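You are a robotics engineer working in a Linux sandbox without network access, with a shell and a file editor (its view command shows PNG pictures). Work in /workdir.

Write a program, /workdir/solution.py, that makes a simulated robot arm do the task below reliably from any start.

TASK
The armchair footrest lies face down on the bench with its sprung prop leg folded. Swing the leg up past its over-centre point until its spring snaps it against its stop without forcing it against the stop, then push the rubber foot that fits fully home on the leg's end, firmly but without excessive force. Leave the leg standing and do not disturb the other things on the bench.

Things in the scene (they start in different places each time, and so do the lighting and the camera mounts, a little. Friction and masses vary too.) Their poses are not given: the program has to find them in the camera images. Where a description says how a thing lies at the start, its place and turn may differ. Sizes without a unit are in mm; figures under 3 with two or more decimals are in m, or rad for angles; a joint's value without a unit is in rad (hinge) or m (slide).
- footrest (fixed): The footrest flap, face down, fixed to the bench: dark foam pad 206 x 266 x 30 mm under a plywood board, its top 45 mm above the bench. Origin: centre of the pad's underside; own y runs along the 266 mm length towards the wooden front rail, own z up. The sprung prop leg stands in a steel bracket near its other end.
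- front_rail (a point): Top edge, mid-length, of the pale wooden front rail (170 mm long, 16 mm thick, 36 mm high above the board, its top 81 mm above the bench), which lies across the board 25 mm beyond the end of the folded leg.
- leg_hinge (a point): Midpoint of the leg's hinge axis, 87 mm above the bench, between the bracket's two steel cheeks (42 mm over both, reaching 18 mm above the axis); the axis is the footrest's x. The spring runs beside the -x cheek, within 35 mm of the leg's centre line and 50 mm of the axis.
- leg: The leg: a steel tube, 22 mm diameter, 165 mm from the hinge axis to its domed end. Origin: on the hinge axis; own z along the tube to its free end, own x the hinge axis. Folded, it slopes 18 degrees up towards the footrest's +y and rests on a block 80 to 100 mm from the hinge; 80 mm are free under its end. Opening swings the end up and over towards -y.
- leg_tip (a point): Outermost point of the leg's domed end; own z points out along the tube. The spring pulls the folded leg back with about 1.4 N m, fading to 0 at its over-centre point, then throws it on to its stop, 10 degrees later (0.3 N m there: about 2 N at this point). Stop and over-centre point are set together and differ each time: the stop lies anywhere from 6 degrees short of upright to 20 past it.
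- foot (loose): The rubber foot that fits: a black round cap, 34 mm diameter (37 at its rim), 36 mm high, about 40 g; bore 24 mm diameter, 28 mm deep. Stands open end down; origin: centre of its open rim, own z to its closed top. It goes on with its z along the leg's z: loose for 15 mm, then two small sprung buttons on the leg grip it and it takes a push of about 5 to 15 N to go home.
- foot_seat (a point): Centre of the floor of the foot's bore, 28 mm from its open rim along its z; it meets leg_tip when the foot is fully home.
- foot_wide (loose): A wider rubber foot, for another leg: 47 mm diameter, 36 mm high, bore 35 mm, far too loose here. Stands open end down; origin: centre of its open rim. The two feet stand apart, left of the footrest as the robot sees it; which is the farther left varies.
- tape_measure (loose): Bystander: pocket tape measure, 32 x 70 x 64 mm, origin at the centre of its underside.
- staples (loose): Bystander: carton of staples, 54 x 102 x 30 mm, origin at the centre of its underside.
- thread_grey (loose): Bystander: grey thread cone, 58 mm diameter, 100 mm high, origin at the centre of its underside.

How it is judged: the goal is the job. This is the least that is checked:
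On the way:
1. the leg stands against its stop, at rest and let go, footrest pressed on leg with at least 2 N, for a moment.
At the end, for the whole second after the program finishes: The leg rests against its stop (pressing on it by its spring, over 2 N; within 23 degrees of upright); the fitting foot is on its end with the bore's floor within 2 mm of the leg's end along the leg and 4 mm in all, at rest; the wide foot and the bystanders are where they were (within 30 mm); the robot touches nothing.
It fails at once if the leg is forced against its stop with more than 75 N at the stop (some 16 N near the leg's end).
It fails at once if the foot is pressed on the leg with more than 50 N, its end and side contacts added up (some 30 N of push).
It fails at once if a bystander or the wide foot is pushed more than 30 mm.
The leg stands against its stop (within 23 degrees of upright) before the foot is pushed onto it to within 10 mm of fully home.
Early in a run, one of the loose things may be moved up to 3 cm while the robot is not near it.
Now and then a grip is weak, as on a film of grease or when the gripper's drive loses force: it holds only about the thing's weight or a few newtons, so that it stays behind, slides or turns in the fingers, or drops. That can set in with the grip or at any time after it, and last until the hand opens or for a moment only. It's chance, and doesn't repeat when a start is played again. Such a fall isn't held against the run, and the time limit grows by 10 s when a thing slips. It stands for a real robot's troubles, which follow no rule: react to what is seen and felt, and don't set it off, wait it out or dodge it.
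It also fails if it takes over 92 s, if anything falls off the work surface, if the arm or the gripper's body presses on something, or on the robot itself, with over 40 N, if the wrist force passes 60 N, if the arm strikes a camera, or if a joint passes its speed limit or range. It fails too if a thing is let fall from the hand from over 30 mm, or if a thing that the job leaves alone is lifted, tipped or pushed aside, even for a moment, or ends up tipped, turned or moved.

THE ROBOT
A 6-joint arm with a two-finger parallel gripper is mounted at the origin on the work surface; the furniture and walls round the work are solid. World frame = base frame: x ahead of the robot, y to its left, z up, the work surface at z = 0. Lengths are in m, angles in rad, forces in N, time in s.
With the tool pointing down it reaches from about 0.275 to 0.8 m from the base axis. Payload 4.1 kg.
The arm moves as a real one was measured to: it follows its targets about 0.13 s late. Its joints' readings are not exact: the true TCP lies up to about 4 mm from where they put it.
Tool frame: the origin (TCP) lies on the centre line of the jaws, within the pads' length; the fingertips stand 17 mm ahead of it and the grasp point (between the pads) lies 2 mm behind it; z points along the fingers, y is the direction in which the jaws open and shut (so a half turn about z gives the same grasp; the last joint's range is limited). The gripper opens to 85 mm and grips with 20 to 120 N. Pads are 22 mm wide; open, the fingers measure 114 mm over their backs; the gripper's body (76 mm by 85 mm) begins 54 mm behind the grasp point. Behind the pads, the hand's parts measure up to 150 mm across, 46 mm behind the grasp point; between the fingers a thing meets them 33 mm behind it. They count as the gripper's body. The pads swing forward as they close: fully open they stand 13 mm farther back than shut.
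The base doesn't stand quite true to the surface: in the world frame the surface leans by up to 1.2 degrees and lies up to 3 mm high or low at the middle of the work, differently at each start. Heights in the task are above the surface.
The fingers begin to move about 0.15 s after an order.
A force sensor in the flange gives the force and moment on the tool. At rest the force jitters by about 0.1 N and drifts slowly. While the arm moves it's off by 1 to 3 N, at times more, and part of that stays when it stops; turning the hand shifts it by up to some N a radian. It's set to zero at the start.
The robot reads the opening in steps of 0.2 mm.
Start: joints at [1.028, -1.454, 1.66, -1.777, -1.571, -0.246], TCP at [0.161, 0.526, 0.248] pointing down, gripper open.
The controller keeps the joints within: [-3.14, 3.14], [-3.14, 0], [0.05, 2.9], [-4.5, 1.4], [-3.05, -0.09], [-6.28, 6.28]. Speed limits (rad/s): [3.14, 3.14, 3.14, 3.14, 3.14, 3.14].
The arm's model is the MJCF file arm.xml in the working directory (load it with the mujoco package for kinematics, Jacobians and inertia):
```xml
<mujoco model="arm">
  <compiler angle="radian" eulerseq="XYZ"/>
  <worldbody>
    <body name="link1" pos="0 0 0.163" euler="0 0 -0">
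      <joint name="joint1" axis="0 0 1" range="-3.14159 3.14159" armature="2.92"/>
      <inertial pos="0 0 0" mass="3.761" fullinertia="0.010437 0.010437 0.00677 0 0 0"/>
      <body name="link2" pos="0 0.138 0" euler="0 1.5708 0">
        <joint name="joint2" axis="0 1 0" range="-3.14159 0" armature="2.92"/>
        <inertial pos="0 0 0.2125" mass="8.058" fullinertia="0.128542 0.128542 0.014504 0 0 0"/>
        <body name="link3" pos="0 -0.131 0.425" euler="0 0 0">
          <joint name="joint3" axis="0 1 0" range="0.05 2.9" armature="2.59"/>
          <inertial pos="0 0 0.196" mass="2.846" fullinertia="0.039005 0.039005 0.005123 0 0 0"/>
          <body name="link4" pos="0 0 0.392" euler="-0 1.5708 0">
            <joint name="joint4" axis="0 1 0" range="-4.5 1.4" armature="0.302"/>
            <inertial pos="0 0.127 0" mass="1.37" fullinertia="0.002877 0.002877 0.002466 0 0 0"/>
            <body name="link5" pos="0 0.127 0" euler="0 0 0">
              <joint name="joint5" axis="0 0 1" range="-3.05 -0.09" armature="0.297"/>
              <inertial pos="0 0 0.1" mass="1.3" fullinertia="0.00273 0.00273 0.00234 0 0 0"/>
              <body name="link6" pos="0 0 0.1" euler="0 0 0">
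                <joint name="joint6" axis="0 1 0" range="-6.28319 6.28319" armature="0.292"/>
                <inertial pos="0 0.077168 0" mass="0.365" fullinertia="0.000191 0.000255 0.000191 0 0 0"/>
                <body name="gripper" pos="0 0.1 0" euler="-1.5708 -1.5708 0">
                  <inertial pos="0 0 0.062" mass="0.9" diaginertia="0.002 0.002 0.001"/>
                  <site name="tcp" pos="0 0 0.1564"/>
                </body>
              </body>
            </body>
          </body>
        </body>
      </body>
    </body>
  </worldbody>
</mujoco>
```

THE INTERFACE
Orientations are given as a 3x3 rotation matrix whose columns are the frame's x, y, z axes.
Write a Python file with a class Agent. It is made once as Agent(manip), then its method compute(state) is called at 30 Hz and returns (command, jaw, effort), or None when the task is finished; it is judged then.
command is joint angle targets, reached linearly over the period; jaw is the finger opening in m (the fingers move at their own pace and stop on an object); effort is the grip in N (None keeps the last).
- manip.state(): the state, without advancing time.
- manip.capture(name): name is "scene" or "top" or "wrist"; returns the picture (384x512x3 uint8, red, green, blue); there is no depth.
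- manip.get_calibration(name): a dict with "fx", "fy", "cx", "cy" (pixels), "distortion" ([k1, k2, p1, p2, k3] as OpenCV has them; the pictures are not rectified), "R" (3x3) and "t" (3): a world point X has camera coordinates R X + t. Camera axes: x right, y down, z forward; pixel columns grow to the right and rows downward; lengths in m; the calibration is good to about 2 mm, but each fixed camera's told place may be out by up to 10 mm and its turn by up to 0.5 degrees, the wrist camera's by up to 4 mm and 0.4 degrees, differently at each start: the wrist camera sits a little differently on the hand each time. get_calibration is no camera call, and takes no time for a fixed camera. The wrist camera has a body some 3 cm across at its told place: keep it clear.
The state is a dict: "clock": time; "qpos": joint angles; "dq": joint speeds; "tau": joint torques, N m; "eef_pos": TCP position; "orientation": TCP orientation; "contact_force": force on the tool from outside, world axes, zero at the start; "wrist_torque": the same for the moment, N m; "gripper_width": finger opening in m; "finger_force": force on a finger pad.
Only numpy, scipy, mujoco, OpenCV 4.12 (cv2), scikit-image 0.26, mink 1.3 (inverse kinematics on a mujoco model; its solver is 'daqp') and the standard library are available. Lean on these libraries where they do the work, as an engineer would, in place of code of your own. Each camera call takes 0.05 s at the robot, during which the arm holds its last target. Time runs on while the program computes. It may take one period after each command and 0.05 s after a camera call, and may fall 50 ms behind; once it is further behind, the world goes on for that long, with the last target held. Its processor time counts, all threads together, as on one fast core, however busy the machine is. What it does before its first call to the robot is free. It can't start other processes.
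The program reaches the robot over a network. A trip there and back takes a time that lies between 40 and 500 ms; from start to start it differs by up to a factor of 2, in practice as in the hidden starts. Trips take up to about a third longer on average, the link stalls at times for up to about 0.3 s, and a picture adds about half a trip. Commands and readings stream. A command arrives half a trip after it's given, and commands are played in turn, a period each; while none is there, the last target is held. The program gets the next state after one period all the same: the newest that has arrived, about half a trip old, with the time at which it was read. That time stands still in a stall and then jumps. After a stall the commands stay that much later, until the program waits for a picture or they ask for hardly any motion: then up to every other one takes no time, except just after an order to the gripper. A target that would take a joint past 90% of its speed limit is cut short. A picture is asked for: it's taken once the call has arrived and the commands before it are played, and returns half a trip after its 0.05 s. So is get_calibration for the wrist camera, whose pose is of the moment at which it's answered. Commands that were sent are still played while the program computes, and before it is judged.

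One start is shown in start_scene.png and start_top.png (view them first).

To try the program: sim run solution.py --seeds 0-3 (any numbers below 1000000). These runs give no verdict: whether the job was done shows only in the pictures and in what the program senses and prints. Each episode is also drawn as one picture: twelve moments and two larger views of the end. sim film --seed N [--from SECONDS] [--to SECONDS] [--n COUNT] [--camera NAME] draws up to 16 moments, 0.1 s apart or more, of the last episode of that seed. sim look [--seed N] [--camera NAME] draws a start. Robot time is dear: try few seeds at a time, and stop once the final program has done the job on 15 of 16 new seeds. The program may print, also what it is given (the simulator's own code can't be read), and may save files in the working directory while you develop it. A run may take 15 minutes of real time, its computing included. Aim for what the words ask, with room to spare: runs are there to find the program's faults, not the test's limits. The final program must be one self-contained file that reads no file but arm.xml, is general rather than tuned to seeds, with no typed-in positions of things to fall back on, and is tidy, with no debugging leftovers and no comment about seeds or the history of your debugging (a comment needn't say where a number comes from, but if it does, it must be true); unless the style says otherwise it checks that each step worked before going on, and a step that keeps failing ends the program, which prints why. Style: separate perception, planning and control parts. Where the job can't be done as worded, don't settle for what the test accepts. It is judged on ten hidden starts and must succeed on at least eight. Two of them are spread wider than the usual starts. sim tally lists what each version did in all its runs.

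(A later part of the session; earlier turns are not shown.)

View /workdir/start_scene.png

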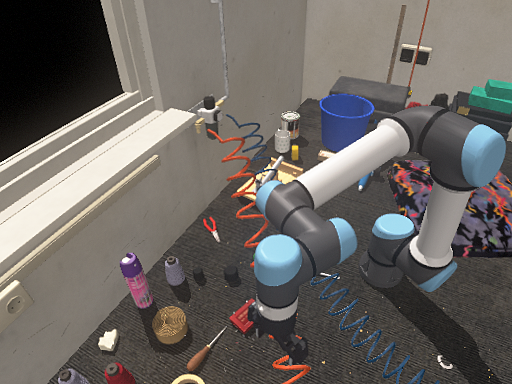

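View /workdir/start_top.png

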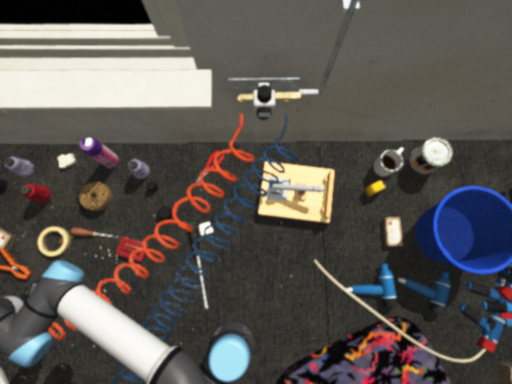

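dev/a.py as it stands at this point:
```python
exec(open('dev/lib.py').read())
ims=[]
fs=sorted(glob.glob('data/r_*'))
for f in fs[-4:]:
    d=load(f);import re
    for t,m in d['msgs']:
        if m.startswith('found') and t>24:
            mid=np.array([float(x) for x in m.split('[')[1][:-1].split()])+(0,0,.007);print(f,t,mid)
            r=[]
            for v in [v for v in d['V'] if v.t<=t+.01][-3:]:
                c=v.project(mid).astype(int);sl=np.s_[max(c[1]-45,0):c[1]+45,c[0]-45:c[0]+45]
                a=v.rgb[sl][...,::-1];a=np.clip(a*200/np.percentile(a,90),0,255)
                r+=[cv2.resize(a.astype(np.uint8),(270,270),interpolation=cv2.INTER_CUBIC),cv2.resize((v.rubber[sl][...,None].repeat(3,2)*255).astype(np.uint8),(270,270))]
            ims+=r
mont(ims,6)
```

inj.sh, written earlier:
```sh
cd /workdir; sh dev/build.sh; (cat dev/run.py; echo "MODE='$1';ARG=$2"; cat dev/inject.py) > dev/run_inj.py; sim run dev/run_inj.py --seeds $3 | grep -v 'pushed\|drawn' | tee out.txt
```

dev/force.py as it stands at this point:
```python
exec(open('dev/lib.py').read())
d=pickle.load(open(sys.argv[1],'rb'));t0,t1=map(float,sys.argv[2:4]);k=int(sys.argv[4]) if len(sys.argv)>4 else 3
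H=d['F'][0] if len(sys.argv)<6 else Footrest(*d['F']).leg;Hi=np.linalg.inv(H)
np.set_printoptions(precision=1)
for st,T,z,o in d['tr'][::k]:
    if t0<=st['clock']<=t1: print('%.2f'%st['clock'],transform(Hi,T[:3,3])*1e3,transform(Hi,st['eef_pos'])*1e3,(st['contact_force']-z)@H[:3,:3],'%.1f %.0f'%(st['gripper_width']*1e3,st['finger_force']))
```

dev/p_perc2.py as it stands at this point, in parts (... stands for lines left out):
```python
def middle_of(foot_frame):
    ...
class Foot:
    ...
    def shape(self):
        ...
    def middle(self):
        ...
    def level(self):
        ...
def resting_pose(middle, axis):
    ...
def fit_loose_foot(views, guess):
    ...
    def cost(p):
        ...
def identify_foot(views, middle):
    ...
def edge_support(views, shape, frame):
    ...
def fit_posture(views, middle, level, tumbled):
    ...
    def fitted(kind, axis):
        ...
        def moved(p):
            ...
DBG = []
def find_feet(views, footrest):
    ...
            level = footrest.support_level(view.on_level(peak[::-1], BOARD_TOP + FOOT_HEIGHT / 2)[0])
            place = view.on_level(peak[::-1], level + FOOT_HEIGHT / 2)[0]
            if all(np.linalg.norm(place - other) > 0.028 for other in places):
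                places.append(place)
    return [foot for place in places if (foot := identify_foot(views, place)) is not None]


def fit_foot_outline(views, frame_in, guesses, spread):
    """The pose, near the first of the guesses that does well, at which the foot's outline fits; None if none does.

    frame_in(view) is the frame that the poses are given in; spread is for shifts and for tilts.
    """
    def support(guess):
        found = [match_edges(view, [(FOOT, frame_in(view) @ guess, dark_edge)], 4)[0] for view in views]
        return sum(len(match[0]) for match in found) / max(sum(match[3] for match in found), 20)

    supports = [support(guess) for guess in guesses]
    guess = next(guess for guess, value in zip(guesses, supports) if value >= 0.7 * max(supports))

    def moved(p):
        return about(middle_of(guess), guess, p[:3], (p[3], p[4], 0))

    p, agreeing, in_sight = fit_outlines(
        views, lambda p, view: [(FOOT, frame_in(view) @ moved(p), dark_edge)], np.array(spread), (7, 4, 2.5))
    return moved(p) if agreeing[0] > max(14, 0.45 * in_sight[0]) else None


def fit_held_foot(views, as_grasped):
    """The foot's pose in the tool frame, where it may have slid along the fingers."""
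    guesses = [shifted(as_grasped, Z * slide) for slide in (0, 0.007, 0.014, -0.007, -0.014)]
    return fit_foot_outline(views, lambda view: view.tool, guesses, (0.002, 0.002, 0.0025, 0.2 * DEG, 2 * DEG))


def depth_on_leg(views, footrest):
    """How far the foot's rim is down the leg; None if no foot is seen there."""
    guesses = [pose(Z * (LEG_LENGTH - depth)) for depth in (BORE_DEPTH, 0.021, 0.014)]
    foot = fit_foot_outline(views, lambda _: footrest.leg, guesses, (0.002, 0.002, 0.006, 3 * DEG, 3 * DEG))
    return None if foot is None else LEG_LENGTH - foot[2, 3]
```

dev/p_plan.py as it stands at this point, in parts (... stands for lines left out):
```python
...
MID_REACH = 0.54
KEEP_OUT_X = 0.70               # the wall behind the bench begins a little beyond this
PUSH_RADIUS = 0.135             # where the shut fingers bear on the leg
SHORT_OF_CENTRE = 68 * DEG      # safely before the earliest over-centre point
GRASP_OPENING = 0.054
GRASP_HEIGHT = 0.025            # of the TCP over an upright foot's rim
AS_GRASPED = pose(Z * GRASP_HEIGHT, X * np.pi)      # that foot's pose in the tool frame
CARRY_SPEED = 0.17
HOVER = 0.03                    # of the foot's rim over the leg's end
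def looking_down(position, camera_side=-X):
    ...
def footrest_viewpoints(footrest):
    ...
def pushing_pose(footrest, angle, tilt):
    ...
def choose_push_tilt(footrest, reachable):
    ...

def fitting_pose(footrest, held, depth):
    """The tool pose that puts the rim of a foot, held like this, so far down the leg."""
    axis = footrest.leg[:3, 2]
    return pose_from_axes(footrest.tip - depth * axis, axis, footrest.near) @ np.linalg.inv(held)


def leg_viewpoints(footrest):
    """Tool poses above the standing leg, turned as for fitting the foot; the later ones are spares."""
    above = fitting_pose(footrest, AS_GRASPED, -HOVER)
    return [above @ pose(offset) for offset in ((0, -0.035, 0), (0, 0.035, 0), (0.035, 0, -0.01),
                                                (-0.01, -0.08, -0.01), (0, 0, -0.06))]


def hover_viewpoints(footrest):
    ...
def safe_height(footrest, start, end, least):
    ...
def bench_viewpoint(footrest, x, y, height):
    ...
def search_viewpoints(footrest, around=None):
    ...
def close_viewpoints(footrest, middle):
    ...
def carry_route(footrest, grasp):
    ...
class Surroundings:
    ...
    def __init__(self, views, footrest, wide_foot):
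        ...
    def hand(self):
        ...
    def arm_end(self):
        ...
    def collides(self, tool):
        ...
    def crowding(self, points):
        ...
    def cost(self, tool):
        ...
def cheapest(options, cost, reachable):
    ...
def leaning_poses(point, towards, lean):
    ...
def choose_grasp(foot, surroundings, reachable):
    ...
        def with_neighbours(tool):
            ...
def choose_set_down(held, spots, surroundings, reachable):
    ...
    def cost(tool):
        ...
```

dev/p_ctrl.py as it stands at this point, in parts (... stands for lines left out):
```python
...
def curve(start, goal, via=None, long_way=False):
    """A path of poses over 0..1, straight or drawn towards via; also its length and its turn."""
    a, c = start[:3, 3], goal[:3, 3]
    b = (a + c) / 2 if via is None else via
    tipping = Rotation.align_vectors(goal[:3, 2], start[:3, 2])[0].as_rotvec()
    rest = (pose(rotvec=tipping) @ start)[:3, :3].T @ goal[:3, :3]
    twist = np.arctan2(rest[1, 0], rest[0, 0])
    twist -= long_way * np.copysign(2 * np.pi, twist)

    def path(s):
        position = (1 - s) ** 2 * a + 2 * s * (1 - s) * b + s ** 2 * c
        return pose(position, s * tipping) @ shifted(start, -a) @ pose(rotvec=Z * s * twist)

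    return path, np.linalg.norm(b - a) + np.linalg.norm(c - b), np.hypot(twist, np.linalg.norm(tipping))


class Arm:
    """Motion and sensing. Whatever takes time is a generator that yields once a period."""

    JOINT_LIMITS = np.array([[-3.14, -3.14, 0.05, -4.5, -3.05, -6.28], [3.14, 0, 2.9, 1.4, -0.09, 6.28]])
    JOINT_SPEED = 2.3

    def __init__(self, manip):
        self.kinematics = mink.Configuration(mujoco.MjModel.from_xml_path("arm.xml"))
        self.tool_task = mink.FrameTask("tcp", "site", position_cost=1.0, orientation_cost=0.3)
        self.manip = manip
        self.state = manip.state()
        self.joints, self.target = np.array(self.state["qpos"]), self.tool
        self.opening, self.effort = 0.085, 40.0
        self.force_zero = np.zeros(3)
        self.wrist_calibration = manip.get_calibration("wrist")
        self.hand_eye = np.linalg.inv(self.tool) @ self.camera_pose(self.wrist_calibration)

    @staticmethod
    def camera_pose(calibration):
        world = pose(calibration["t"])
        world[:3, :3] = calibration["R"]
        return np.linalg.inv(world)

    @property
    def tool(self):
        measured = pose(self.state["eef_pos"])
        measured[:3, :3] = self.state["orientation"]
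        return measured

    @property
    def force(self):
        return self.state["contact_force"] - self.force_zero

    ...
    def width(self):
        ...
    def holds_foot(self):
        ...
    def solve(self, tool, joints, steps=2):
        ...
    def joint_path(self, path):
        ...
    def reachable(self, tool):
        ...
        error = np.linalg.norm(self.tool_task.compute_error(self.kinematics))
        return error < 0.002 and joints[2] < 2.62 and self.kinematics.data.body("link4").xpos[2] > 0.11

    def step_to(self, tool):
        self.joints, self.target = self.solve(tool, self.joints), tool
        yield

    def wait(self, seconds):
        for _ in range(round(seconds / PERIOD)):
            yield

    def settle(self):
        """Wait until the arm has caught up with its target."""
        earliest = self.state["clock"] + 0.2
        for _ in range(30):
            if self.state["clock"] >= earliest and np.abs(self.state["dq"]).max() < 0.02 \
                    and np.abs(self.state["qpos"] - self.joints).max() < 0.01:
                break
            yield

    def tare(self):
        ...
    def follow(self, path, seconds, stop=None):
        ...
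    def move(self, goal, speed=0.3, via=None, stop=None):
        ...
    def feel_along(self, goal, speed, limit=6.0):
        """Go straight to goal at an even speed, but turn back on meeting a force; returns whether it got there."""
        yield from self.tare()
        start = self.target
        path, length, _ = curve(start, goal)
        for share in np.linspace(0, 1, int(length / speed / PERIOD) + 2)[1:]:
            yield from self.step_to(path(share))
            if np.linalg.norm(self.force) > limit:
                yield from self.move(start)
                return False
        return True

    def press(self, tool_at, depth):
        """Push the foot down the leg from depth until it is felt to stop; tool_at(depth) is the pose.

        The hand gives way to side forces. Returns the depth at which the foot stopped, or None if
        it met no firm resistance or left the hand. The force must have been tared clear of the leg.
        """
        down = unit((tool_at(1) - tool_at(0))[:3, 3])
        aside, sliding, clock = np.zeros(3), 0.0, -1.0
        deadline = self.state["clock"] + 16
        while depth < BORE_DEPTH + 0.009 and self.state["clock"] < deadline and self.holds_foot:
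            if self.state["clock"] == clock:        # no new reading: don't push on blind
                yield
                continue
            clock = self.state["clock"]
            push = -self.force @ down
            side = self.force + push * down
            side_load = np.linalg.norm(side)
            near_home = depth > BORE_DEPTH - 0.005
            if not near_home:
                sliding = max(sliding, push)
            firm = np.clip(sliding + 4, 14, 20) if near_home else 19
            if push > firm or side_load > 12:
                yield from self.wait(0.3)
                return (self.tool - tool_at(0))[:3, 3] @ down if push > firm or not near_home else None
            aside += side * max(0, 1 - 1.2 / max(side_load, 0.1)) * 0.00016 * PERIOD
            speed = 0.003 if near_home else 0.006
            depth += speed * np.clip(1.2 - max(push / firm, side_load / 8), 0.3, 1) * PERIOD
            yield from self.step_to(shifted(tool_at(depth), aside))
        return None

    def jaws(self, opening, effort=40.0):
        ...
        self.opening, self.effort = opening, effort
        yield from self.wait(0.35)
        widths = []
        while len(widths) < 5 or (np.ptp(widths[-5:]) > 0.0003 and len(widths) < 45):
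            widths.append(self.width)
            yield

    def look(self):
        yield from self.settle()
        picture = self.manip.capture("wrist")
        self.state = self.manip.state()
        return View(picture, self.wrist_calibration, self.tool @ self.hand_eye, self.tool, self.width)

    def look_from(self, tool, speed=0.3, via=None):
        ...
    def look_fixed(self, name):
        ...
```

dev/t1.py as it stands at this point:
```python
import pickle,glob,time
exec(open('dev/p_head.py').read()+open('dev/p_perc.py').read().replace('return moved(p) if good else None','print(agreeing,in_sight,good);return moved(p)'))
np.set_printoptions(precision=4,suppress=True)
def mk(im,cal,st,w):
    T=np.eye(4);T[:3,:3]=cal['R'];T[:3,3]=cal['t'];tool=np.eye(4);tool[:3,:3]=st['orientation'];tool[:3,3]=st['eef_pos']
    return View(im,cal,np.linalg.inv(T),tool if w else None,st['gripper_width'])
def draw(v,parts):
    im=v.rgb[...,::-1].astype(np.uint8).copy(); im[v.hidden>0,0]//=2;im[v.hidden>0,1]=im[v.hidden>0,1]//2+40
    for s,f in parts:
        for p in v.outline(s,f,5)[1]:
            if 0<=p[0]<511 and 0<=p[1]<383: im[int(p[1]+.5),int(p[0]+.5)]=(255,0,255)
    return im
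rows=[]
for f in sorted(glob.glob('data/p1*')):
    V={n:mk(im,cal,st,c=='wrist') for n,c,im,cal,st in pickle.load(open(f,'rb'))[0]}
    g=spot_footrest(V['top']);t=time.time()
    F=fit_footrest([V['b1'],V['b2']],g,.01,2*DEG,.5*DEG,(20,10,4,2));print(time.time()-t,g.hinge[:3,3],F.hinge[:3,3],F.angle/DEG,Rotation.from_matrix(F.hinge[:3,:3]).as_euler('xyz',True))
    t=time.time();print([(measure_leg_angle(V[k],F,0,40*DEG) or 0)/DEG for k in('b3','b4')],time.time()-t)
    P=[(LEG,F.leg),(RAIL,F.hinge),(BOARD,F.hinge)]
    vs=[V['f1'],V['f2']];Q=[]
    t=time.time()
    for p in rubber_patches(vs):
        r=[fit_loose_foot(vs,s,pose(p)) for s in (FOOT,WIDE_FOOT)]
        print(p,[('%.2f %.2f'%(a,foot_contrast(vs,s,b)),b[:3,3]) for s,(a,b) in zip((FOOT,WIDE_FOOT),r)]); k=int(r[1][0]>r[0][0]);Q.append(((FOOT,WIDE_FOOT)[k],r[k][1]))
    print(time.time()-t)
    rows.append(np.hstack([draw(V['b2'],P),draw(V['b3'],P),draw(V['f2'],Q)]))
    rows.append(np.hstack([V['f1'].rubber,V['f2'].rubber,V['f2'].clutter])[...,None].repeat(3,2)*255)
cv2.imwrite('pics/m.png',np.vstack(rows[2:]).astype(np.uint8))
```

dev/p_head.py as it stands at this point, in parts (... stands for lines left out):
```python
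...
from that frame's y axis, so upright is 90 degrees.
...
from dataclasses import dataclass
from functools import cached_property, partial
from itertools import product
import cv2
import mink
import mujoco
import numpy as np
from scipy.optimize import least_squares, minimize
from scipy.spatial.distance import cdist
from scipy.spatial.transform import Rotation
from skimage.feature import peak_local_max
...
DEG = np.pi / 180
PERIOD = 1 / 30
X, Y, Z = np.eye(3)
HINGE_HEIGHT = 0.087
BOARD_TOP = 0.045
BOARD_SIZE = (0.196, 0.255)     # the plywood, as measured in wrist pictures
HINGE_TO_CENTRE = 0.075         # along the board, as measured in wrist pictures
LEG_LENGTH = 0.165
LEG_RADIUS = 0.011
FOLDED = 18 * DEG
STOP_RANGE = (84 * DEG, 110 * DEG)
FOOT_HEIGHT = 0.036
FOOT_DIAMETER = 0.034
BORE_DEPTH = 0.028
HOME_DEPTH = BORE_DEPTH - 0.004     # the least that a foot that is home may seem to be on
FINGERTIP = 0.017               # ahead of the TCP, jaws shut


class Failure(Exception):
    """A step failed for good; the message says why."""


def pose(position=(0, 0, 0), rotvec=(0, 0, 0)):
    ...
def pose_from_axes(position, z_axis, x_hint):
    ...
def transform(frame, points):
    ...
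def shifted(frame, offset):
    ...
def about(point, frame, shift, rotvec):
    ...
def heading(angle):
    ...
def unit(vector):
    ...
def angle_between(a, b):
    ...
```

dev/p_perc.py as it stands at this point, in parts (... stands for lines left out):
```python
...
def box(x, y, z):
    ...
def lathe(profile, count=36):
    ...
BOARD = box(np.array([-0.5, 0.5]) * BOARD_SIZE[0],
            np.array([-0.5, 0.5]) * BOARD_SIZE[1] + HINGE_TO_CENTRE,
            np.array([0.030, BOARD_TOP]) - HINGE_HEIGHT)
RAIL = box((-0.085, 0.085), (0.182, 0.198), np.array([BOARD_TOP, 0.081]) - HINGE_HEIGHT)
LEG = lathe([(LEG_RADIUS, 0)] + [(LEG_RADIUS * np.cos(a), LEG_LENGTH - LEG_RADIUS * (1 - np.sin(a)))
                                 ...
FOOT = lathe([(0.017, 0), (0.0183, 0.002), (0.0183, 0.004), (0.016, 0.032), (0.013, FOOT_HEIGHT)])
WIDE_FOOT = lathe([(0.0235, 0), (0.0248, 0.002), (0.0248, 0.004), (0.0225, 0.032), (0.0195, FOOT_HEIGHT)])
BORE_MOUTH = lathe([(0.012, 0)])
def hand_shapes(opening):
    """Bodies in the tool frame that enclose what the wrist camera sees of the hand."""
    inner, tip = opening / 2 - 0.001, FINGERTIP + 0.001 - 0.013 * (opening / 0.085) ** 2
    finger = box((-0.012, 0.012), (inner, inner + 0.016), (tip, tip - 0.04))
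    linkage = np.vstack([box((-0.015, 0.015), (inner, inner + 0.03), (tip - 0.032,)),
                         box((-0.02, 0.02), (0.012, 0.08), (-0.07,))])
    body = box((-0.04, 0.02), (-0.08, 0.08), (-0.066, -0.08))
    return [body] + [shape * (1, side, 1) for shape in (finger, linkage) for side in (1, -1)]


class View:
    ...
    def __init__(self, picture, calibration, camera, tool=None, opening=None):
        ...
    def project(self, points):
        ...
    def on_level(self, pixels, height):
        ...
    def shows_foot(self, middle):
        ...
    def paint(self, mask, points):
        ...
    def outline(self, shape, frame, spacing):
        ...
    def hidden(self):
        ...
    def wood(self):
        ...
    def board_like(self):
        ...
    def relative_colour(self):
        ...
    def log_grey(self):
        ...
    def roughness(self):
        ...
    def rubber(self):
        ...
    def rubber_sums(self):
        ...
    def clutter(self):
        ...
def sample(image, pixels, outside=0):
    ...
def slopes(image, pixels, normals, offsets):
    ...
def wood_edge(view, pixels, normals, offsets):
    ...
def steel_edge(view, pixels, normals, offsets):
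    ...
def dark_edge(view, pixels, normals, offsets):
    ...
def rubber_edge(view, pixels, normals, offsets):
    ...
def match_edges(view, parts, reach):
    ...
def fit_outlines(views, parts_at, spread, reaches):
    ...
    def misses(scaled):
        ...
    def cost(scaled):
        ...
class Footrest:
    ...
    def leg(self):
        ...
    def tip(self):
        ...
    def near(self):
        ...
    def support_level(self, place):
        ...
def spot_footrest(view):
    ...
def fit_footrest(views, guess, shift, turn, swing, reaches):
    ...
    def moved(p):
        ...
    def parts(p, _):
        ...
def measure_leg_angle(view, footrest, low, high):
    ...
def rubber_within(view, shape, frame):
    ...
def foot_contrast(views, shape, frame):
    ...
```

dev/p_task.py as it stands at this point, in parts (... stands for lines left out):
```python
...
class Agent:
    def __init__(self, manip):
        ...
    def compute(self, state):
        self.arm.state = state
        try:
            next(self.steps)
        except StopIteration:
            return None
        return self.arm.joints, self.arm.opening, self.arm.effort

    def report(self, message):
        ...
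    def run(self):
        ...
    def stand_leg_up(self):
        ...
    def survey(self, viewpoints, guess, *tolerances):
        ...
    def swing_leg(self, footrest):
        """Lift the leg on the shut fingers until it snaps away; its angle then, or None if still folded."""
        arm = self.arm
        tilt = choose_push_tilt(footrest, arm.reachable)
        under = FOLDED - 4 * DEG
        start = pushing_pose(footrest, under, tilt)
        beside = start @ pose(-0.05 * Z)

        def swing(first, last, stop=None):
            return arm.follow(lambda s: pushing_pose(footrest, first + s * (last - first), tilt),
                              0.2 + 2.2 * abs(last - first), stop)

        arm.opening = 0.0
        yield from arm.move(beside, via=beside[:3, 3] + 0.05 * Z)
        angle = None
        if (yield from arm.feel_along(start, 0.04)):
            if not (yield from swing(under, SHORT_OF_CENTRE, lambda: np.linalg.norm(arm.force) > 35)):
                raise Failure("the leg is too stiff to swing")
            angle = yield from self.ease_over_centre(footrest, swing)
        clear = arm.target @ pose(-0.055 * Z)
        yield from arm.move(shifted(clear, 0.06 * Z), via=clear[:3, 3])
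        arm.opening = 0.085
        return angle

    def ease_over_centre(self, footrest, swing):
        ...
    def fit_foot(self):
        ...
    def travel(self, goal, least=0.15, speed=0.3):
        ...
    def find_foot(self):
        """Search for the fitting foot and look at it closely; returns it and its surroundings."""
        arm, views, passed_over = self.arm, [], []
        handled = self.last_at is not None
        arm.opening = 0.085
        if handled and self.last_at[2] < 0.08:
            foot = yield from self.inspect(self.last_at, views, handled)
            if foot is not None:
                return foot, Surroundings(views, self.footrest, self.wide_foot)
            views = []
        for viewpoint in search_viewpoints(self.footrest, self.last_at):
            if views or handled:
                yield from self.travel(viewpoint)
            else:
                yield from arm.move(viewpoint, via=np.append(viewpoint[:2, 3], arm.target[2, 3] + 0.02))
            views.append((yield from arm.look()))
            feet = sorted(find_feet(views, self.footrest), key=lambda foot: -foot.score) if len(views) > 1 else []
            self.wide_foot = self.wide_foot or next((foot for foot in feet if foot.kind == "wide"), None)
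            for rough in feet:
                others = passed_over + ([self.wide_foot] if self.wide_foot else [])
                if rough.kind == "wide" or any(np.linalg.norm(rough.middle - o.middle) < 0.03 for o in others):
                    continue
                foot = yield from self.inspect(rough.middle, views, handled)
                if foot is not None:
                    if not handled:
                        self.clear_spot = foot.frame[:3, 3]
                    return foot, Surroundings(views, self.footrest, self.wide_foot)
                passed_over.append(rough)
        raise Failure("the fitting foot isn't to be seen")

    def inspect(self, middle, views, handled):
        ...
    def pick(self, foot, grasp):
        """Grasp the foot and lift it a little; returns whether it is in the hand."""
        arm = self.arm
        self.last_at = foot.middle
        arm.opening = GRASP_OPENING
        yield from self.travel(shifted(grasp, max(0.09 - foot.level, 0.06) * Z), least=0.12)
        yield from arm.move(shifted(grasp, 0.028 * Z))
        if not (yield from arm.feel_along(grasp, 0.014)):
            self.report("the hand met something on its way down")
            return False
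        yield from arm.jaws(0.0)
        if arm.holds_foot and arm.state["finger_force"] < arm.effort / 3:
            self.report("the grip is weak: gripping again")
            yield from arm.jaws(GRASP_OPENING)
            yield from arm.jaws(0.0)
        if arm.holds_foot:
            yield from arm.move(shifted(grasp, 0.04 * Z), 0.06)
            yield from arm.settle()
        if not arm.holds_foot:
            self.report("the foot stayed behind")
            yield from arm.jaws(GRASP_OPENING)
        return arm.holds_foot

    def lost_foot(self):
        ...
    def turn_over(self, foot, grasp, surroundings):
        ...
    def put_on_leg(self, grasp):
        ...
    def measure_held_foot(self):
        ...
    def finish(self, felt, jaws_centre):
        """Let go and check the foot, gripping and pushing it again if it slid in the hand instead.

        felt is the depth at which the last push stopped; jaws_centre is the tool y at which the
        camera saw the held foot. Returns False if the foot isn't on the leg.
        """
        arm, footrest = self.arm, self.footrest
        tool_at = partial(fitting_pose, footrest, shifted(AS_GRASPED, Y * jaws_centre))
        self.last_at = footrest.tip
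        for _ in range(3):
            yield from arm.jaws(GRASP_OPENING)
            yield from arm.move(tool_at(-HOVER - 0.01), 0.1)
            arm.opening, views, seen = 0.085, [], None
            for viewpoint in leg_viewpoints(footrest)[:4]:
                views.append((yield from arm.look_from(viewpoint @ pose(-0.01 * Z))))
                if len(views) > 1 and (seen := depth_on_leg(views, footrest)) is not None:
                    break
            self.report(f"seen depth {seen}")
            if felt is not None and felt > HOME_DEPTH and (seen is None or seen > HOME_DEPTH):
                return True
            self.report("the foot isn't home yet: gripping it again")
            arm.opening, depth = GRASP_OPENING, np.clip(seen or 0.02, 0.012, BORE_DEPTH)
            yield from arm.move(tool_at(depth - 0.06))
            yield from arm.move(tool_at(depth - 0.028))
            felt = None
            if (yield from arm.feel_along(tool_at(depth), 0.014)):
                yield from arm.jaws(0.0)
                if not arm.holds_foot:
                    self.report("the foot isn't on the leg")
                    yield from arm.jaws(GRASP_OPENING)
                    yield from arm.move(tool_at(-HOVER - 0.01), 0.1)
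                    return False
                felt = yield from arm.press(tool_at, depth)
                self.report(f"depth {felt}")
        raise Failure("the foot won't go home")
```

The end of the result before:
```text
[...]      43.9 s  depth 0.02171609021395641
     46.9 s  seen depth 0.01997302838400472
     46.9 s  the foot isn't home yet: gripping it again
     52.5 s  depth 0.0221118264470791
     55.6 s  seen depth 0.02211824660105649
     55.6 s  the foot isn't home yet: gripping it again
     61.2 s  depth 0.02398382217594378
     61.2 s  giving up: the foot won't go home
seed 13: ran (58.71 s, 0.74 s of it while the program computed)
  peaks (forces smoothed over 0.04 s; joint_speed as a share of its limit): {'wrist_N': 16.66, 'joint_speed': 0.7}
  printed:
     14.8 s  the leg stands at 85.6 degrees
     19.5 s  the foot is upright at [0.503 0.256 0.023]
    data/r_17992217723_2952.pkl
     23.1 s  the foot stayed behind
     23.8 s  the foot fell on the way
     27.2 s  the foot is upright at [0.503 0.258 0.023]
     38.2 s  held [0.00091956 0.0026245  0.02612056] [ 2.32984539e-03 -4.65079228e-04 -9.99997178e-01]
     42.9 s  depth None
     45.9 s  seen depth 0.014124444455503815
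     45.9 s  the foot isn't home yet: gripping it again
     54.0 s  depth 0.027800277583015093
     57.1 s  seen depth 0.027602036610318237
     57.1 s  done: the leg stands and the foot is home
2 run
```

```bash
cd /workdir; python3 dev/force.py data/r_17992217723_2952.pkl 21.5 24 3;python3 dev/force.py data/r_17992217682_2951.pkl 31.5 35.5 8 leg; python3 dev/force.py data/r_17992217682_2951.pkl 40 44.5 4 leg;python3 dev/force.py data/r_17992217682_2951.pkl 50 53 4 leg;  python3 dev/force.py data/r_17992217723_2952.pkl 49 54.5 6 leg; cat > dev/a.py <<'E'
exec(open('dev/lib.py').read())
d=load('data/r_17992217682_2951.pkl');F=Footrest(*d['F']);ims=[]
V=[v for v in d['V'] if v.t>35]
for i in range(0,len(V),2):
    f=fit_foot_outline(V[i:i+2],lambda _:F.leg,[pose(Z*(LEG_LENGTH-.02))],(.004,.004,.006,.2,.2));print(f[:3,3],f[:3,2])
    for v in V[i:i+2]:
        c=v.project(F.tip).astype(int)*4;ims.append((255*(draw(v,[(FOOT,F.leg@f),(LEG,F.leg)],k=4)[c[1]-200:c[1]+150,c[0]-170:c[0]+170]/255.)**.6).astype(np.uint8))
mont(ims,4)
E
python3 dev/a.py
```

View /workdir/pics/m.png

```text
21.51 [ 140.7 -489.3  -39.6] [ 140.7 -489.3  -35.8] [-0.3 -0.3  0.4] 54.0 0
21.51 [ 140.6 -489.3  -41. ] [ 140.7 -489.3  -35.8] [-0.3 -0.3  0.4] 54.0 0
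21.51 [ 140.6 -489.3  -42.4] [ 140.7 -489.3  -35.8] [-0.3 -0.3  0.4] 54.0 0
21.83 [ 140.6 -489.3  -43.8] [ 140.7 -489.3  -38.7] [-0.  -0.2  0.7] 54.0 0
21.93 [ 140.5 -489.3  -45.1] [ 140.6 -489.3  -38.9] [ 0.1 -0.5  0.7] 54.0 0
22.03 [ 140.5 -489.4  -46.5] [ 140.6 -489.3  -39.9] [-0.4 -0.4  0.7] 54.0 0
22.13 [ 140.5 -489.4  -47.9] [ 140.6 -489.3  -41.2] [-0.7 -0.1  0.4] 54.0 0
22.23 [ 140.5 -489.4  -49.3] [ 140.6 -489.3  -42.6] [-0.9 -0.4  0.7] 54.0 0
22.33 [ 140.4 -489.4  -50.6] [ 140.6 -489.3  -44. ] [-0.3 -0.7  0.7] 54.0 0
22.43 [ 140.4 -489.4  -52. ] [ 140.5 -489.4  -45.2] [-0.  -0.8  0.8] 54.0 0
22.53 [ 140.4 -489.4  -53.4] [ 140.5 -489.4  -46.7] [ 0.5 -0.2  0.9] 54.0 0
22.63 [ 140.4 -489.4  -54.8] [ 140.5 -489.4  -48.1] [ 0.7  0.  -0.4] 54.0 0
22.73 [ 140.3 -489.4  -55.7] [ 140.5 -489.4  -49.5] [-0.4 -1.  -0.1] 54.0 0
22.83 [ 140.3 -489.4  -55.7] [ 140.4 -489.4  -50.9] [-0.5 -1.2  0.5] 54.0 0
22.93 [ 140.3 -489.4  -55.7] [ 140.4 -489.4  -52.2] [-0.  -0.5  0.5] 54.0 0
23.03 [ 140.3 -489.4  -55.7] [ 140.4 -489.4  -53.6] [ 0.1 -0.9  0.2] 54.0 0
23.07 [ 140.3 -489.4  -55.7] [ 140.4 -489.4  -54.1] [-0.1 -1.  -0.5] 54.0 0
23.07 [ 140.3 -489.4  -55.7] [ 140.4 -489.4  -54.1] [-0.1 -1.  -0.5] 54.0 0
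23.33 [ 140.3 -489.4  -55.7] [ 140.3 -489.4  -55.7] [-0.2  0.  -0.1] 37.1 0
23.43 [ 140.3 -489.4  -55.7] [ 140.2 -489.4  -55.4] [3.2 0.8 6.2] 33.0 39
23.52 [ 140.3 -489.4  -55.7] [ 140.2 -489.4  -55.4] [3.2 1.  6.1] 33.0 39
23.63 [ 140.3 -489.4  -55.7] [ 140.2 -489.4  -55.4] [3.1 0.9 5.8] 33.0 39
23.73 [ 140.4 -489.4  -55. ] [ 140.2 -489.4  -55.4] [ 0.4 -0.8  0.2] 34.3 0
23.83 [ 140.5 -489.4  -49.4] [ 140.3 -489.4  -55.7] [ 0.8 -0.5  0.3] 49.9 0
23.93 [ 140.8 -489.3  -31.3] [ 140.3 -489.4  -55.7] [ 0.8 -0.4  0.2] 54.0 0
31.63 [ -0.7   0.1 190.8] [ -0.7   0.1 191.2] [0.1 0.2 0.1] 33.1 40
31.90 [ -0.7   0.1 189.9] [ -0.7   0.1 190.7] [0.  0.3 0.5] 33.1 40
32.17 [ -0.7   0.1 188.5] [ -0.7   0.1 189.8] [-0.2  0.4  0.8] 33.1 40
32.43 [ -0.7   0.1 186.8] [ -0.7   0.1 188.4] [ 0.2  0.5 -0.1] 33.1 40
32.58 [ -0.7   0.1 184.8] [ -0.7   0.1 187.4] [-0.3 -0.6 -0.5] 33.1 40
32.97 [ -0.7   0.1 182.7] [ -0.7   0.1 185.6] [ 0.7  0.1 -0.3] 33.1 40
33.23 [ -0.7   0.1 180.7] [ -0.7   0.1 183.6] [ 0.5  0.6 -0.4] 33.1 40
33.50 [ -0.7   0.1 178.8] [ -0.7   0.1 181.5] [0.6 0.4 0.1] 33.1 40
33.77 [ -0.7   0.1 177.2] [ -0.7   0.1 179.6] [-0.3 -0.3 -0.3] 33.1 40
34.03 [ -0.7   0.1 176.1] [ -0.7   0.1 177.8] [-0.3  0.4  0.2] 33.1 40
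34.30 [ -0.7   0.1 175.4] [ -0.7   0.1 176.5] [0.5 0.  0.6] 33.1 40
34.57 [ -0.7   0.1 175.2] [ -0.8   0.2 175.7] [0.3 0.3 1.7] 33.1 40
34.83 [ -0.7   0.1 175.2] [ -0.8   0.2 175.5] [-0.1  0.3  2.5] 33.1 40
35.10 [ -0.7   0.1 175.2] [ -0.8   0.2 175.4] [0.  0.1 2.2] 33.1 40
35.37 [ -0.7   0.1 175.2] [ -0.7   0.1 175.3] [-0.   0.6  0.3] 54.0 0
40.12 [  0.    0.1 183.5] [ -0.    0.1 187. ] [ 0.4 -0.4 -0.5] 54.0 0
40.26 [  0.    0.1 181.7] [  0.    0.1 185.2] [ 0.4 -0.3 -0.5] 54.0 0
40.39 [  0.    0.1 179.9] [ -0.    0.1 183.3] [-0.1 -0.4 -1.8] 54.0 0
40.52 [  0.    0.1 178. ] [  0.    0.1 181.5] [-0.9  0.4 -0.9] 54.0 0
40.66 [  0.    0.1 176.2] [ -0.    0.1 179.7] [ 0.1 -0.6 -0.1] 54.0 0
40.79 [  0.    0.1 174.4] [ -0.    0.1 177.8] [-0.6 -1.1 -0.6] 54.0 0
40.92 [ -0.    0.1 172.5] [ -0.    0.1 176. ] [ 0.7 -1.4 -0.9] 54.0 0
41.06 [  0.    0.1 172.1] [ -0.    0.1 174.1] [-0.3 -1.  -0.7] 54.0 0
41.19 [  0.    0.1 172.1] [  0.    0.1 172.5] [-0.6 -0.8 -0.9] 54.0 0
41.33 [  0.    0.1 172.1] [  0.    0.1 172.1] [-0.6 -2.6  1.4] 42.0 1
41.46 [  0.    0.1 172.1] [ -0.1   0.  172.1] [-1.6 -1.9  0.4] 33.1 40
41.59 [ -0.    0.1 171.9] [ -0.1   0.  172.1] [-1.4 -2.1  0.3] 33.1 40
41.73 [ -0.    0.1 171.2] [ -0.1   0.  172.1] [-1.3 -2.1  0.5] 33.1 40
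41.86 [ -0.    0.1 170.4] [ -0.1   0.  171.9] [-0.  -2.   3.8] 33.1 40
41.99 [ -0.    0.1 169.7] [ -0.2   0.  171.5] [-0.1 -2.   6. ] 33.1 40
42.12 [ -0.   0. 169.] [ -0.3   0.  171. ] [ 1.2 -2.6  7.3] 33.1 40
42.26 [  0.    0.  168.4] [ -0.4   0.1 170.4] [ 1.6 -2.6 10.2] 33.1 40
42.39 [  0.  -0. 168.] [ -0.4   0.1 170. ] [ 1.  -2.6 12.4] 33.1 40
42.52 [  0.   -0.  167.6] [ -0.5   0.1 169.6] [ 1.6 -2.3 14.8] 33.1 41
42.66 [  0.   -0.1 167.3] [ -0.5   0.  169.3] [ 1.3 -2.1 16.9] 33.1 41
42.79 [  0.   -0.1 167. ] [ -0.6   0.  169. ] [ 1.  -2.  17.4] 33.1 41
42.92 [  0.1  -0.1 166.9] [ -0.6   0.  168.8] [ 0.5 -2.  17.9] 33.1 41
43.06 [  0.1  -0.1 166.7] [ -0.6   0.  168.7] [ 0.1 -1.7 18.3] 33.1 41
43.19 [  0.1  -0.1 166.6] [ -0.7   0.  168.6] [ 0.3 -2.1 19.1] 33.1 41
43.33 [  0.1  -0.2 166.5] [ -0.7  -0.  168.5] [-0.  -2.1 18.2] 33.1 41
43.46 [  0.1  -0.2 166.4] [ -0.7  -0.  168.4] [ 0.1 -1.6 19.1] 33.1 41
43.59 [  0.1  -0.2 166.3] [ -0.7  -0.  168.3] [ 0.1 -2.  20.3] 33.1 41
43.73 [  0.1  -0.2 166.3] [ -0.7  -0.  168.3] [ 0.7 -1.9 21.5] 33.1 41
43.86 [  0.1  -0.2 166.3] [ -0.7  -0.  168.3] [ 0.8 -2.1 21.8] 33.1 41
43.99 [  0.1  -0.2 166.3] [ -0.7  -0.  168.3] [ 0.9 -2.1 21.9] 33.1 41
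44.12 [  0.1  -0.2 166.3] [ -0.7  -0.  168.3] [ 0.9 -2.3 21.7] 33.1 41
44.26 [  0.1  -0.2 166.3] [  0.1  -0.2 166.4] [ 0.1 -0.8 -1.4] 50.2 0
44.39 [  0.1  -0.2 166.3] [  0.1  -0.2 166.3] [ 0.  -0.5 -1.2] 54.0 0
50.08 [  0.    0.1 170. ] [ -0.    0.1 172.7] [ 0.1 -0.5 -1.1] 54.0 0
50.22 [  0.    0.1 170. ] [  0.    0.1 170.9] [ 0.  -0.5 -1. ] 54.0 0
50.35 [  0.    0.1 170. ] [  0.    0.1 170.1] [-0.2 -0.8 -0.6] 48.1 0
50.48 [  0.    0.1 170. ] [ -0.1   0.  170.3] [-1.7 -2.1  1.5] 33.1 39
50.62 [  0.    0.1 170. ] [ -0.2  -0.  170.2] [-1.9 -1.9  1.2] 33.0 39
50.75 [ -0.    0.1 169.3] [ -0.2  -0.  170.2] [-1.5 -1.8  1.2] 33.0 39
50.88 [ -0.    0.1 168.6] [ -0.2  -0.  170.1] [-1.1 -2.1  3.9] 33.0 40
51.02 [ -0.    0.1 167.9] [ -0.3   0.  169.9] [ 1.  -2.   9.3] 33.0 40
51.15 [ -0.    0.1 167.5] [ -0.4   0.1 169.6] [ 1.2 -1.6 11.8] 33.1 40
51.28 [ -0.    0.  167.1] [ -0.5   0.1 169.1] [ 1.4 -1.9 15.4] 33.1 41
51.42 [  0.    0.  166.9] [ -0.5   0.1 168.9] [ 2.2 -2.3 17.6] 33.1 41
51.55 [  0.   -0.  166.7] [ -0.5   0.1 168.4] [ 0.1 -2.3 15.1] 33.1 40
51.68 [  0.   -0.  166.6] [ -0.6   0.1 168.3] [ 0.2 -2.3 16.2] 33.1 41
51.82 [  0.   -0.1 166.4] [ -0.6   0.  168.2] [ 0.2 -1.9 16.5] 33.1 41
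51.95 [  0.   -0.1 166.3] [ -0.6   0.  168.1] [ 0.8 -2.1 17.8] 33.1 41
52.08 [  0.   -0.1 166.2] [ -0.6   0.  168. ] [ 0.7 -2.  18.4] 33.1 41
52.22 [  0.   -0.1 166.1] [ -0.6   0.  168. ] [ 1.1 -2.4 19. ] 33.1 41
52.35 [  0.   -0.1 166.1] [ -0.6  -0.  167.9] [ 1.3 -2.1 19.9] 33.1 41
52.48 [  0.   -0.1 166.1] [ -0.6  -0.  167.9] [ 1.4 -2.2 20.5] 33.1 41
52.62 [  0.   -0.1 166.1] [ -0.6  -0.  167.9] [ 1.3 -2.2 20.7] 33.1 41
52.75 [  0.   -0.1 166.1] [ -0.6  -0.  167.9] [ 1.4 -2.2 20.6] 33.1 41
52.88 [  0.   -0.1 166.1] [  0.   -0.1 166.5] [-0.8  0.8 -0.3] 43.8 0
49.17 [  0.    2.6 175.9] [ -0.    2.6 177.3] [0.9 0.4 0.3] 54.0 0
49.38 [  0.    2.6 175.9] [  0.    2.6 176. ] [ 0.9 -0.1 -0.5] 44.4 0
49.58 [  0.    2.6 175.9] [ -0.    2.7 176. ] [0.7 0.7 0.9] 32.6 40
49.78 [  0.    2.6 174.9] [ -0.1   2.7 176. ] [0.6 0.7 0.9] 32.6 40
49.98 [  0.    2.6 173.7] [ -0.1   2.7 175.5] [1.1 0.4 4. ] 32.6 40
50.18 [  0.    2.6 172.5] [ -0.1   2.7 174.4] [ 1.5 -0.   4.4] 32.6 40
50.38 [  0.    2.6 171.3] [ -0.2   2.7 173.4] [ 1.1 -0.3  5.8] 32.6 40
50.58 [  0.    2.6 170.1] [ -0.1   2.7 172. ] [ 0.5 -0.3  2.2] 32.6 40
50.78 [  0.    2.6 168.9] [ -0.1   2.7 170.8] [-0.3 -0.2  2. ] 32.6 40
50.98 [  0.    2.6 167.8] [ -0.1   2.7 169.7] [-0.1 -0.6  2.8] 32.6 40
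51.18 [  0.    2.6 166.8] [ -0.1   2.7 168.4] [ 0.1 -0.6  2.4] 32.6 40
51.38 [  0.    2.6 166.2] [ -0.2   2.6 167.4] [-0.  -0.9  3. ] 32.6 40
51.58 [  0.    2.6 165.6] [ -0.2   2.6 166.7] [ 0.6 -0.6  1.5] 32.6 40
51.77 [  0.    2.6 165. ] [ -0.2   2.6 166.1] [-0.4 -0.9  1.9] 32.6 40
51.98 [  0.    2.6 164.4] [ -0.2   2.6 165.7] [-0.5 -0.3  0.6] 32.6 40
52.18 [  0.    2.6 163.8] [ -0.2   2.7 165. ] [-0.1 -0.3  2.1] 32.6 40
52.38 [  0.    2.6 163.2] [ -0.2   2.6 164.2] [-1.1 -0.3  0.7] 32.6 40
52.58 [  0.    2.6 162.6] [ -0.2   2.7 163.8] [-0.8 -0.   3.6] 32.6 40
52.78 [ -0.    2.6 162. ] [ -0.2   2.6 163. ] [-1.4 -0.1  0.9] 32.6 40
52.98 [ -0.    2.6 161.5] [ -0.3   2.7 162.8] [-0.1 -0.4  5.1] 32.6 40
53.18 [ -0.    2.6 161.1] [ -0.3   2.7 162.6] [ 1.1 -0.6  9. ] 32.6 40
53.38 [  0.    2.6 160.8] [ -0.4   2.8 162.4] [ 2.  -0.9 12. ] 32.6 41
53.58 [  0.    2.6 160.6] [ -0.4   2.8 162.3] [ 1.8 -0.7 13.1] 32.6 41
53.78 [  0.    2.6 160.5] [ -0.4   2.8 162.2] [ 1.8 -1.1 14.4] 32.6 41
53.98 [  0.    2.6 160.5] [ -0.4   2.8 162.2] [ 1.6 -0.9 15.2] 32.6 41
54.18 [  0.    2.6 160.5] [ -0.4   2.8 162.2] [ 1.9 -1.4 15.1] 32.6 41
54.38 [  0.    2.6 160.5] [  0.1   2.6 160.7] [ 0.9 -0.  -0.3] 48.4 0
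[-0.0007  0.0005  0.149 ] [ 0.274  -0.1608  0.9482]
[-0.0012  0.001   0.1453] [ 0.2571 -0.0639  0.9643]
[-0.0013  0.001   0.1431] [ 0.2142 -0.0611  0.9749]
```

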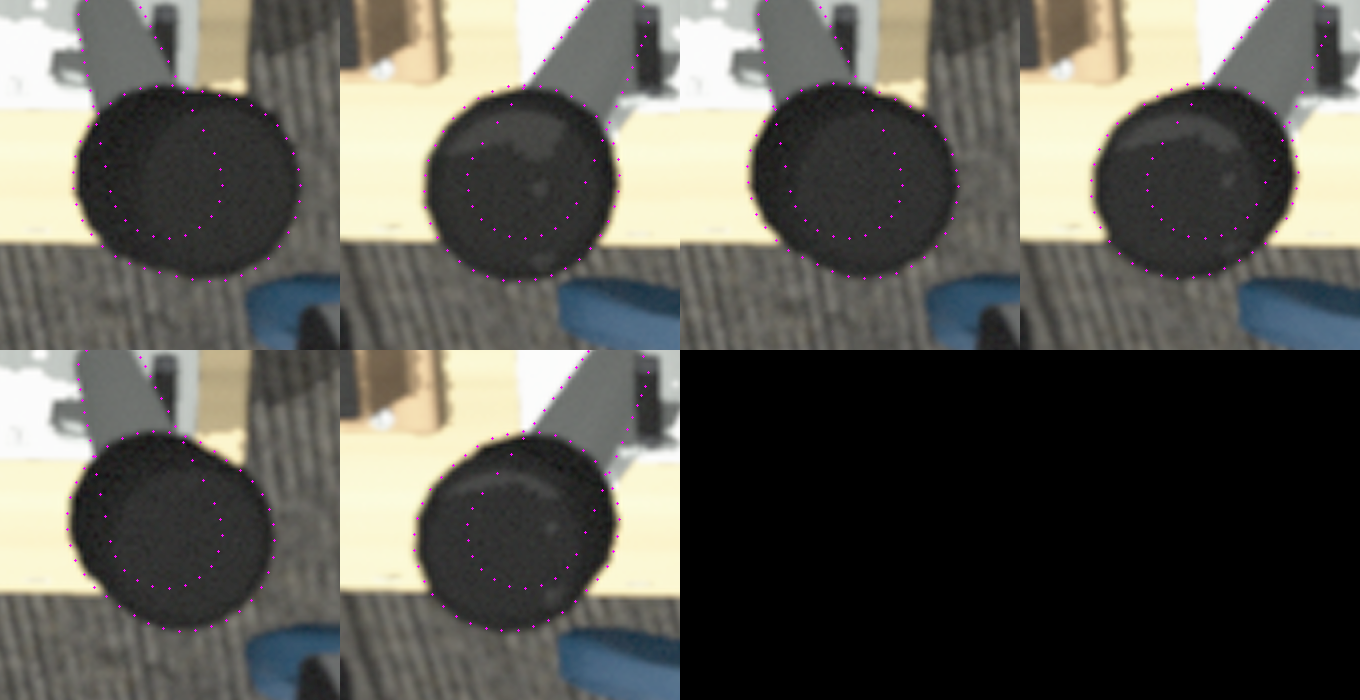

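```bash
cd /workdir; python3 - <<'E'
exec(open('dev/ed.py').read())
cut('dev/p_perc2.py','def depth_on_leg',None,'''def fit_foot_on_leg(views, footrest, askew):
    """The foot's pose in the leg's frame, or None. Only half on, it may hang askew on the dome."""
    dome = Z * (LEG_LENGTH - LEG_RADIUS)
    guesses = [pose(Z * (LEG_LENGTH - depth)) for depth in (BORE_DEPTH, 0.022, 0.016)]
    if askew:
        guesses += [about(dome, guesses[-1], 0, 14 * DEG * heading(turn)) for turn in np.arange(0, 360, 45) * DEG]
    slack = (0.003, 0.003, 0.006, 10 * DEG, 10 * DEG) if askew else (0.002, 0.002, 0.006, 3 * DEG, 3 * DEG)
    return fit_foot_outline(views, lambda _: footrest.leg, guesses, slack, favour=1.0)


''')
sub('dev/p_perc2.py',("def fit_foot_outline(views, frame_in, guesses, spread):","def fit_foot_outline(views, frame_in, guesses, spread, favour):"),
("value >= 0.7 * max(supports)","favour * value >= max(supports)"),
("""    \"\"\"The pose, near the first of the guesses that does well, at which the foot's outline fits; None if none does.

    frame_in(view) is the frame that the poses are given in; spread is for shifts and for tilts.
""","""    \"\"\"The pose, near one of the guesses, at which the foot's outline fits; None if there is none.

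    frame_in(view) is the frame that the poses are given in; spread is for three shifts and two
    tilts. An earlier guess is kept unless a later one does better by the factor favour.
"""),
("    return fit_foot_outline(views, lambda view: view.tool, guesses, (0.002, 0.002, 0.0025, 0.2 * DEG, 2 * DEG))","    slack = (0.002, 0.002, 0.0025, 0.2 * DEG, 2 * DEG)\n    return fit_foot_outline(views, lambda view: view.tool, guesses, slack, favour=1.45)"))
sub('dev/p_plan.py',("def leg_viewpoints",'''def plan_regrasp(footrest, on_leg, jaws_centre):
    """(Tool pose, held pose) for gripping a foot that sits on the leg, perhaps askew.

    The jaws take out a tilt towards either of them. For the other tilt the hand leans, either
    now or when it straightens the foot, whichever makes it lean away from the wall.
    """
    in_plane = np.array([1, 0, 1])
    axis = footrest.leg[:3, :3] @ (on_leg[:3, 2] * in_plane)
    foot = pose_from_axes(transform(footrest.leg, on_leg[:3, 3] * in_plane), axis, footrest.near)
    up = axis if axis @ footrest.near > 0 else footrest.leg[:3, 2]
    tool = pose_from_axes(transform(foot, Z * GRASP_HEIGHT), -up, footrest.near) @ pose(-Y * jaws_centre)
    return tool, np.linalg.inv(tool) @ foot


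def leg_viewpoints'''))
cut('dev/p_ctrl.py',"    def settle","    def tare",'''    def wait_for(self, condition, seconds):
        deadline = self.state["clock"] + seconds
        while not condition() and self.state["clock"] < deadline:
            yield

    def settle(self):
        """Wait until the arm has caught up with its target."""
        yield from self.wait(0.2)
        yield from self.wait_for(lambda: np.abs(self.state["dq"]).max() < 0.02 and self.lead < 0.003, 1.0)

''')
cut('dev/p_ctrl.py',"    def wait(self","    def wait_for",'''    def wait(self, seconds):
        yield from self.wait_for(lambda: False, seconds)

''')
sub('dev/p_ctrl.py',("    @property\n    def force(",'''    @property
    def lead(self):
        """How far the target is ahead of the tool; against something firm this sets the force."""
        return np.linalg.norm(self.target[:3, 3] - self.state["eef_pos"])

    @property
    def force('''))
cut('dev/p_ctrl.py',"        for share in np.linspace(0, 1, int(length","    def press",'''        for share in np.linspace(0, 1, int(length / speed / PERIOD) + 2)[1:]:
            yield from self.step_to(path(share))
            yield from self.wait_for(lambda: self.lead < 0.33 * speed or np.linalg.norm(self.force) > limit, 1.0)
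            if np.linalg.norm(self.force) > limit:
                yield from self.move(start)
                return False
        yield from self.settle()
        return True

''')
cut('dev/p_ctrl.py',"        aside, sliding, clock","    def look(self)",'''        aside, sliding = np.zeros(3), 0.0
        deadline = self.state["clock"] + 16
        while depth < BORE_DEPTH + 0.009 and self.state["clock"] < deadline and self.holds_foot:
            push = -self.force @ down
            side = self.force + push * down
            side_load = np.linalg.norm(side)
            near_home = depth > HOME_DEPTH - 0.001
            if not near_home:
                sliding = max(sliding, push)
            firm = np.clip(sliding + 4, 14, 19) if near_home else 18
            if push > firm or side_load > 12:
                yield from self.wait(0.3)
                return (self.tool - tool_at(0))[:3, 3] @ down if push > firm or not near_home else None
            if self.lead < (0.0020 if near_home else 0.0023):
                aside += side * max(0, 1 - 1.2 / max(side_load, 0.1)) * 0.00016 * PERIOD
                speed = 0.003 if near_home else 0.006
                depth += speed * np.clip(1.2 - max(push / firm, side_load / 8), 0.3, 1) * PERIOD
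            yield from self.step_to(shifted(tool_at(depth), aside))
        return None

    def jaws(self, opening):
        """Order the jaws and wait until they have moved and stand still."""
        self.opening, before = opening, self.width
        yield from self.wait_for(lambda: abs(self.width - before) > 0.002 or abs(self.width - opening) < 0.002, 2.0)
        for _ in range(12):
            before = self.width
            yield from self.wait(0.12)
            if abs(self.width - before) < 0.0005:
                break

''')
sub('dev/p_ctrl.py',("self.opening, self.effort = 0.085, 40.0","self.opening = WIDE_OPEN"),("    JOINT_SPEED = 2.3\n","    JOINT_SPEED = 2.3\n    GRIP = 40.0\n"))
sub('dev/p_head.py',("FINGERTIP =","WIDE_OPEN = 0.085\nFINGERTIP ="))
sub('dev/p_perc.py',("(opening / 0.085)","(opening / WIDE_OPEN)"))
sub('dev/p_task.py',("self.arm.effort","Arm.GRIP"),("arm.effort / 3","Arm.GRIP / 3"),("arm.opening = 0.085","arm.opening = WIDE_OPEN"),
("""            yield from arm.jaws(GRASP_OPENING)
        return arm.holds_foot
""","""            yield from arm.jaws(GRASP_OPENING)
            return False
        return True
"""))
cut('dev/p_task.py',"        tool_at = partial(fitting_pose, footrest, shifted",None,'''        above = fitting_pose(footrest, AS_GRASPED, -HOVER - 0.01)
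        self.last_at = footrest.tip
        for regrasps_left in (2, 1, 0):
            yield from arm.jaws(GRASP_OPENING)
            yield from arm.move(above, 0.1, via=(arm.target @ pose(-0.04 * Z))[:3, 3])
            felt_home = felt is not None and felt > HOME_DEPTH
            on_leg = yield from self.look_at_leg_end(askew=not felt_home)
            self.report(f"seen {None if on_leg is None else (LEG_LENGTH - on_leg[2, 3], on_leg[:3, 2])}")
            if felt_home and (on_leg is None or LEG_LENGTH - on_leg[2, 3] > HOME_DEPTH):
                return True
            if not regrasps_left:
                raise Failure("the foot won't go home")
            self.report("the foot isn't home yet: gripping it again")
            on_leg = pose(Z * (LEG_LENGTH - 0.02)) if on_leg is None else on_leg
            grasp, held = plan_regrasp(footrest, on_leg, jaws_centre)
            arm.opening, depth, felt = GRASP_OPENING, LEG_LENGTH - on_leg[2, 3], None
            yield from arm.move(grasp @ pose(-0.06 * Z))
            yield from arm.move(grasp @ pose(-0.028 * Z))
            if not (yield from arm.feel_along(grasp, 0.014)):
                continue
            yield from arm.jaws(0.0)
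            if not arm.holds_foot:
                self.report("the foot isn't on the leg")
                yield from arm.jaws(GRASP_OPENING)
                yield from arm.move(above, 0.1)
                return False
            yield from arm.move(fitting_pose(footrest, held, depth), 0.008)
            felt = yield from arm.press(partial(fitting_pose, footrest, held), depth)
            self.report(f"depth {felt}")

    def look_at_leg_end(self, askew):
        """The foot's pose on the leg, or None if the pictures don't show it there."""
        self.arm.opening, views = WIDE_OPEN, []
        for viewpoint in leg_viewpoints(self.footrest)[:4]:
            views.append((yield from self.arm.look_from(viewpoint @ pose(-0.01 * Z))))
            if len(views) > 1 and (on_leg := fit_foot_on_leg(views, self.footrest, askew)) is not None:
                return on_leg
        return None
''')
E
sh dev/inj.sh half 0.0155 8,12,14
```

```text
seed 8: ran (54.09 s, 0.3 s of it while the program computed)
  peaks (forces smoothed over 0.04 s; joint_speed as a share of its limit): {'wrist_N': 17.59, 'joint_speed': 0.72}
  printed:
     19.6 s  the leg stands at 107.0 degrees
     23.8 s  the foot is upright at [0.528 0.308 0.017]
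    data/r_17992221126_3073.pkl
     33.6 s  held [ 0.00093523 -0.00078276  0.0250285 ] [-2.35424689e-04  3.05511631e-04 -9.99999926e-01]
     38.3 s  depth None
     41.3 s  seen (np.float64(0.015566518924136519), array([ 0.03614242, -0.28521275,  0.95778255]))
     41.3 s  the foot isn't home yet: gripping it again
     49.4 s  depth 0.025565825633819175
     52.5 s  seen (np.float64(0.028370173204883026), array([-0.00481116, -0.13221972,  0.99120876]))
     52.5 s  done: the leg stands and the foot is home
seed 12: ran (50.86 s, 0.36 s of it while the program computed)
  peaks (forces smoothed over 0.04 s; joint_speed as a share of its limit): {'wrist_N': 17.13, 'joint_speed': 0.71}
  printed:
     15.9 s  the leg stands at 92.7 degrees
     20.1 s  the foot is upright at [0.584 0.257 0.019]
    data/r_17992220948_3074.pkl
     30.6 s  held [0.00117629 0.0001795  0.02584159] [-7.08550059e-03  1.32104807e-04 -9.99974889e-01]
     35.2 s  depth None
     38.1 s  seen (np.float64(0.015461079114285209), array([ 0.27787053, -0.17442576,  0.94465   ]))
     38.1 s  the foot isn't home yet: gripping it again
     46.3 s  depth 0.024799160988035206
     49.3 s  seen (np.float64(0.027223208620313716), array([ 0.02565115, -0.02674488,  0.99931313]))
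     49.3 s  done: the leg stands and the foot is home
seed 14: ran (51.36 s, 0.82 s of it while the program computed)
  peaks (forces smoothed over 0.04 s; joint_speed as a share of its limit): {'wrist_N': 19.07, 'joint_speed': 0.72}
  printed:
     17.0 s  the leg stands at 100.9 degrees
     22.3 s  the foot is upright at [0.555 0.281 0.017]
    data/r_17992221087_3076.pkl
     31.7 s  held [0.00058412 0.00120052 0.02642438] [ 3.92963209e-03  1.39984816e-04 -9.99992269e-01]
     36.2 s  depth None
     39.0 s  seen (np.float64(0.013698438688752701), array([ 0.0387371 , -0.40101853,  0.91525055]))
     39.0 s  the foot isn't home yet: gripping it again
     44.4 s  seen (np.float64(0.012993624205994536), array([ 0.13850056, -0.29678125,  0.94484839]))
     44.4 s  the foot isn't home yet: gripping it again
     49.8 s  seen (np.float64(0.013176306902304397), array([ 0.1281977 , -0.36921235,  0.92046053]))
     49.8 s  giving up: the foot won't go home
3 run
```

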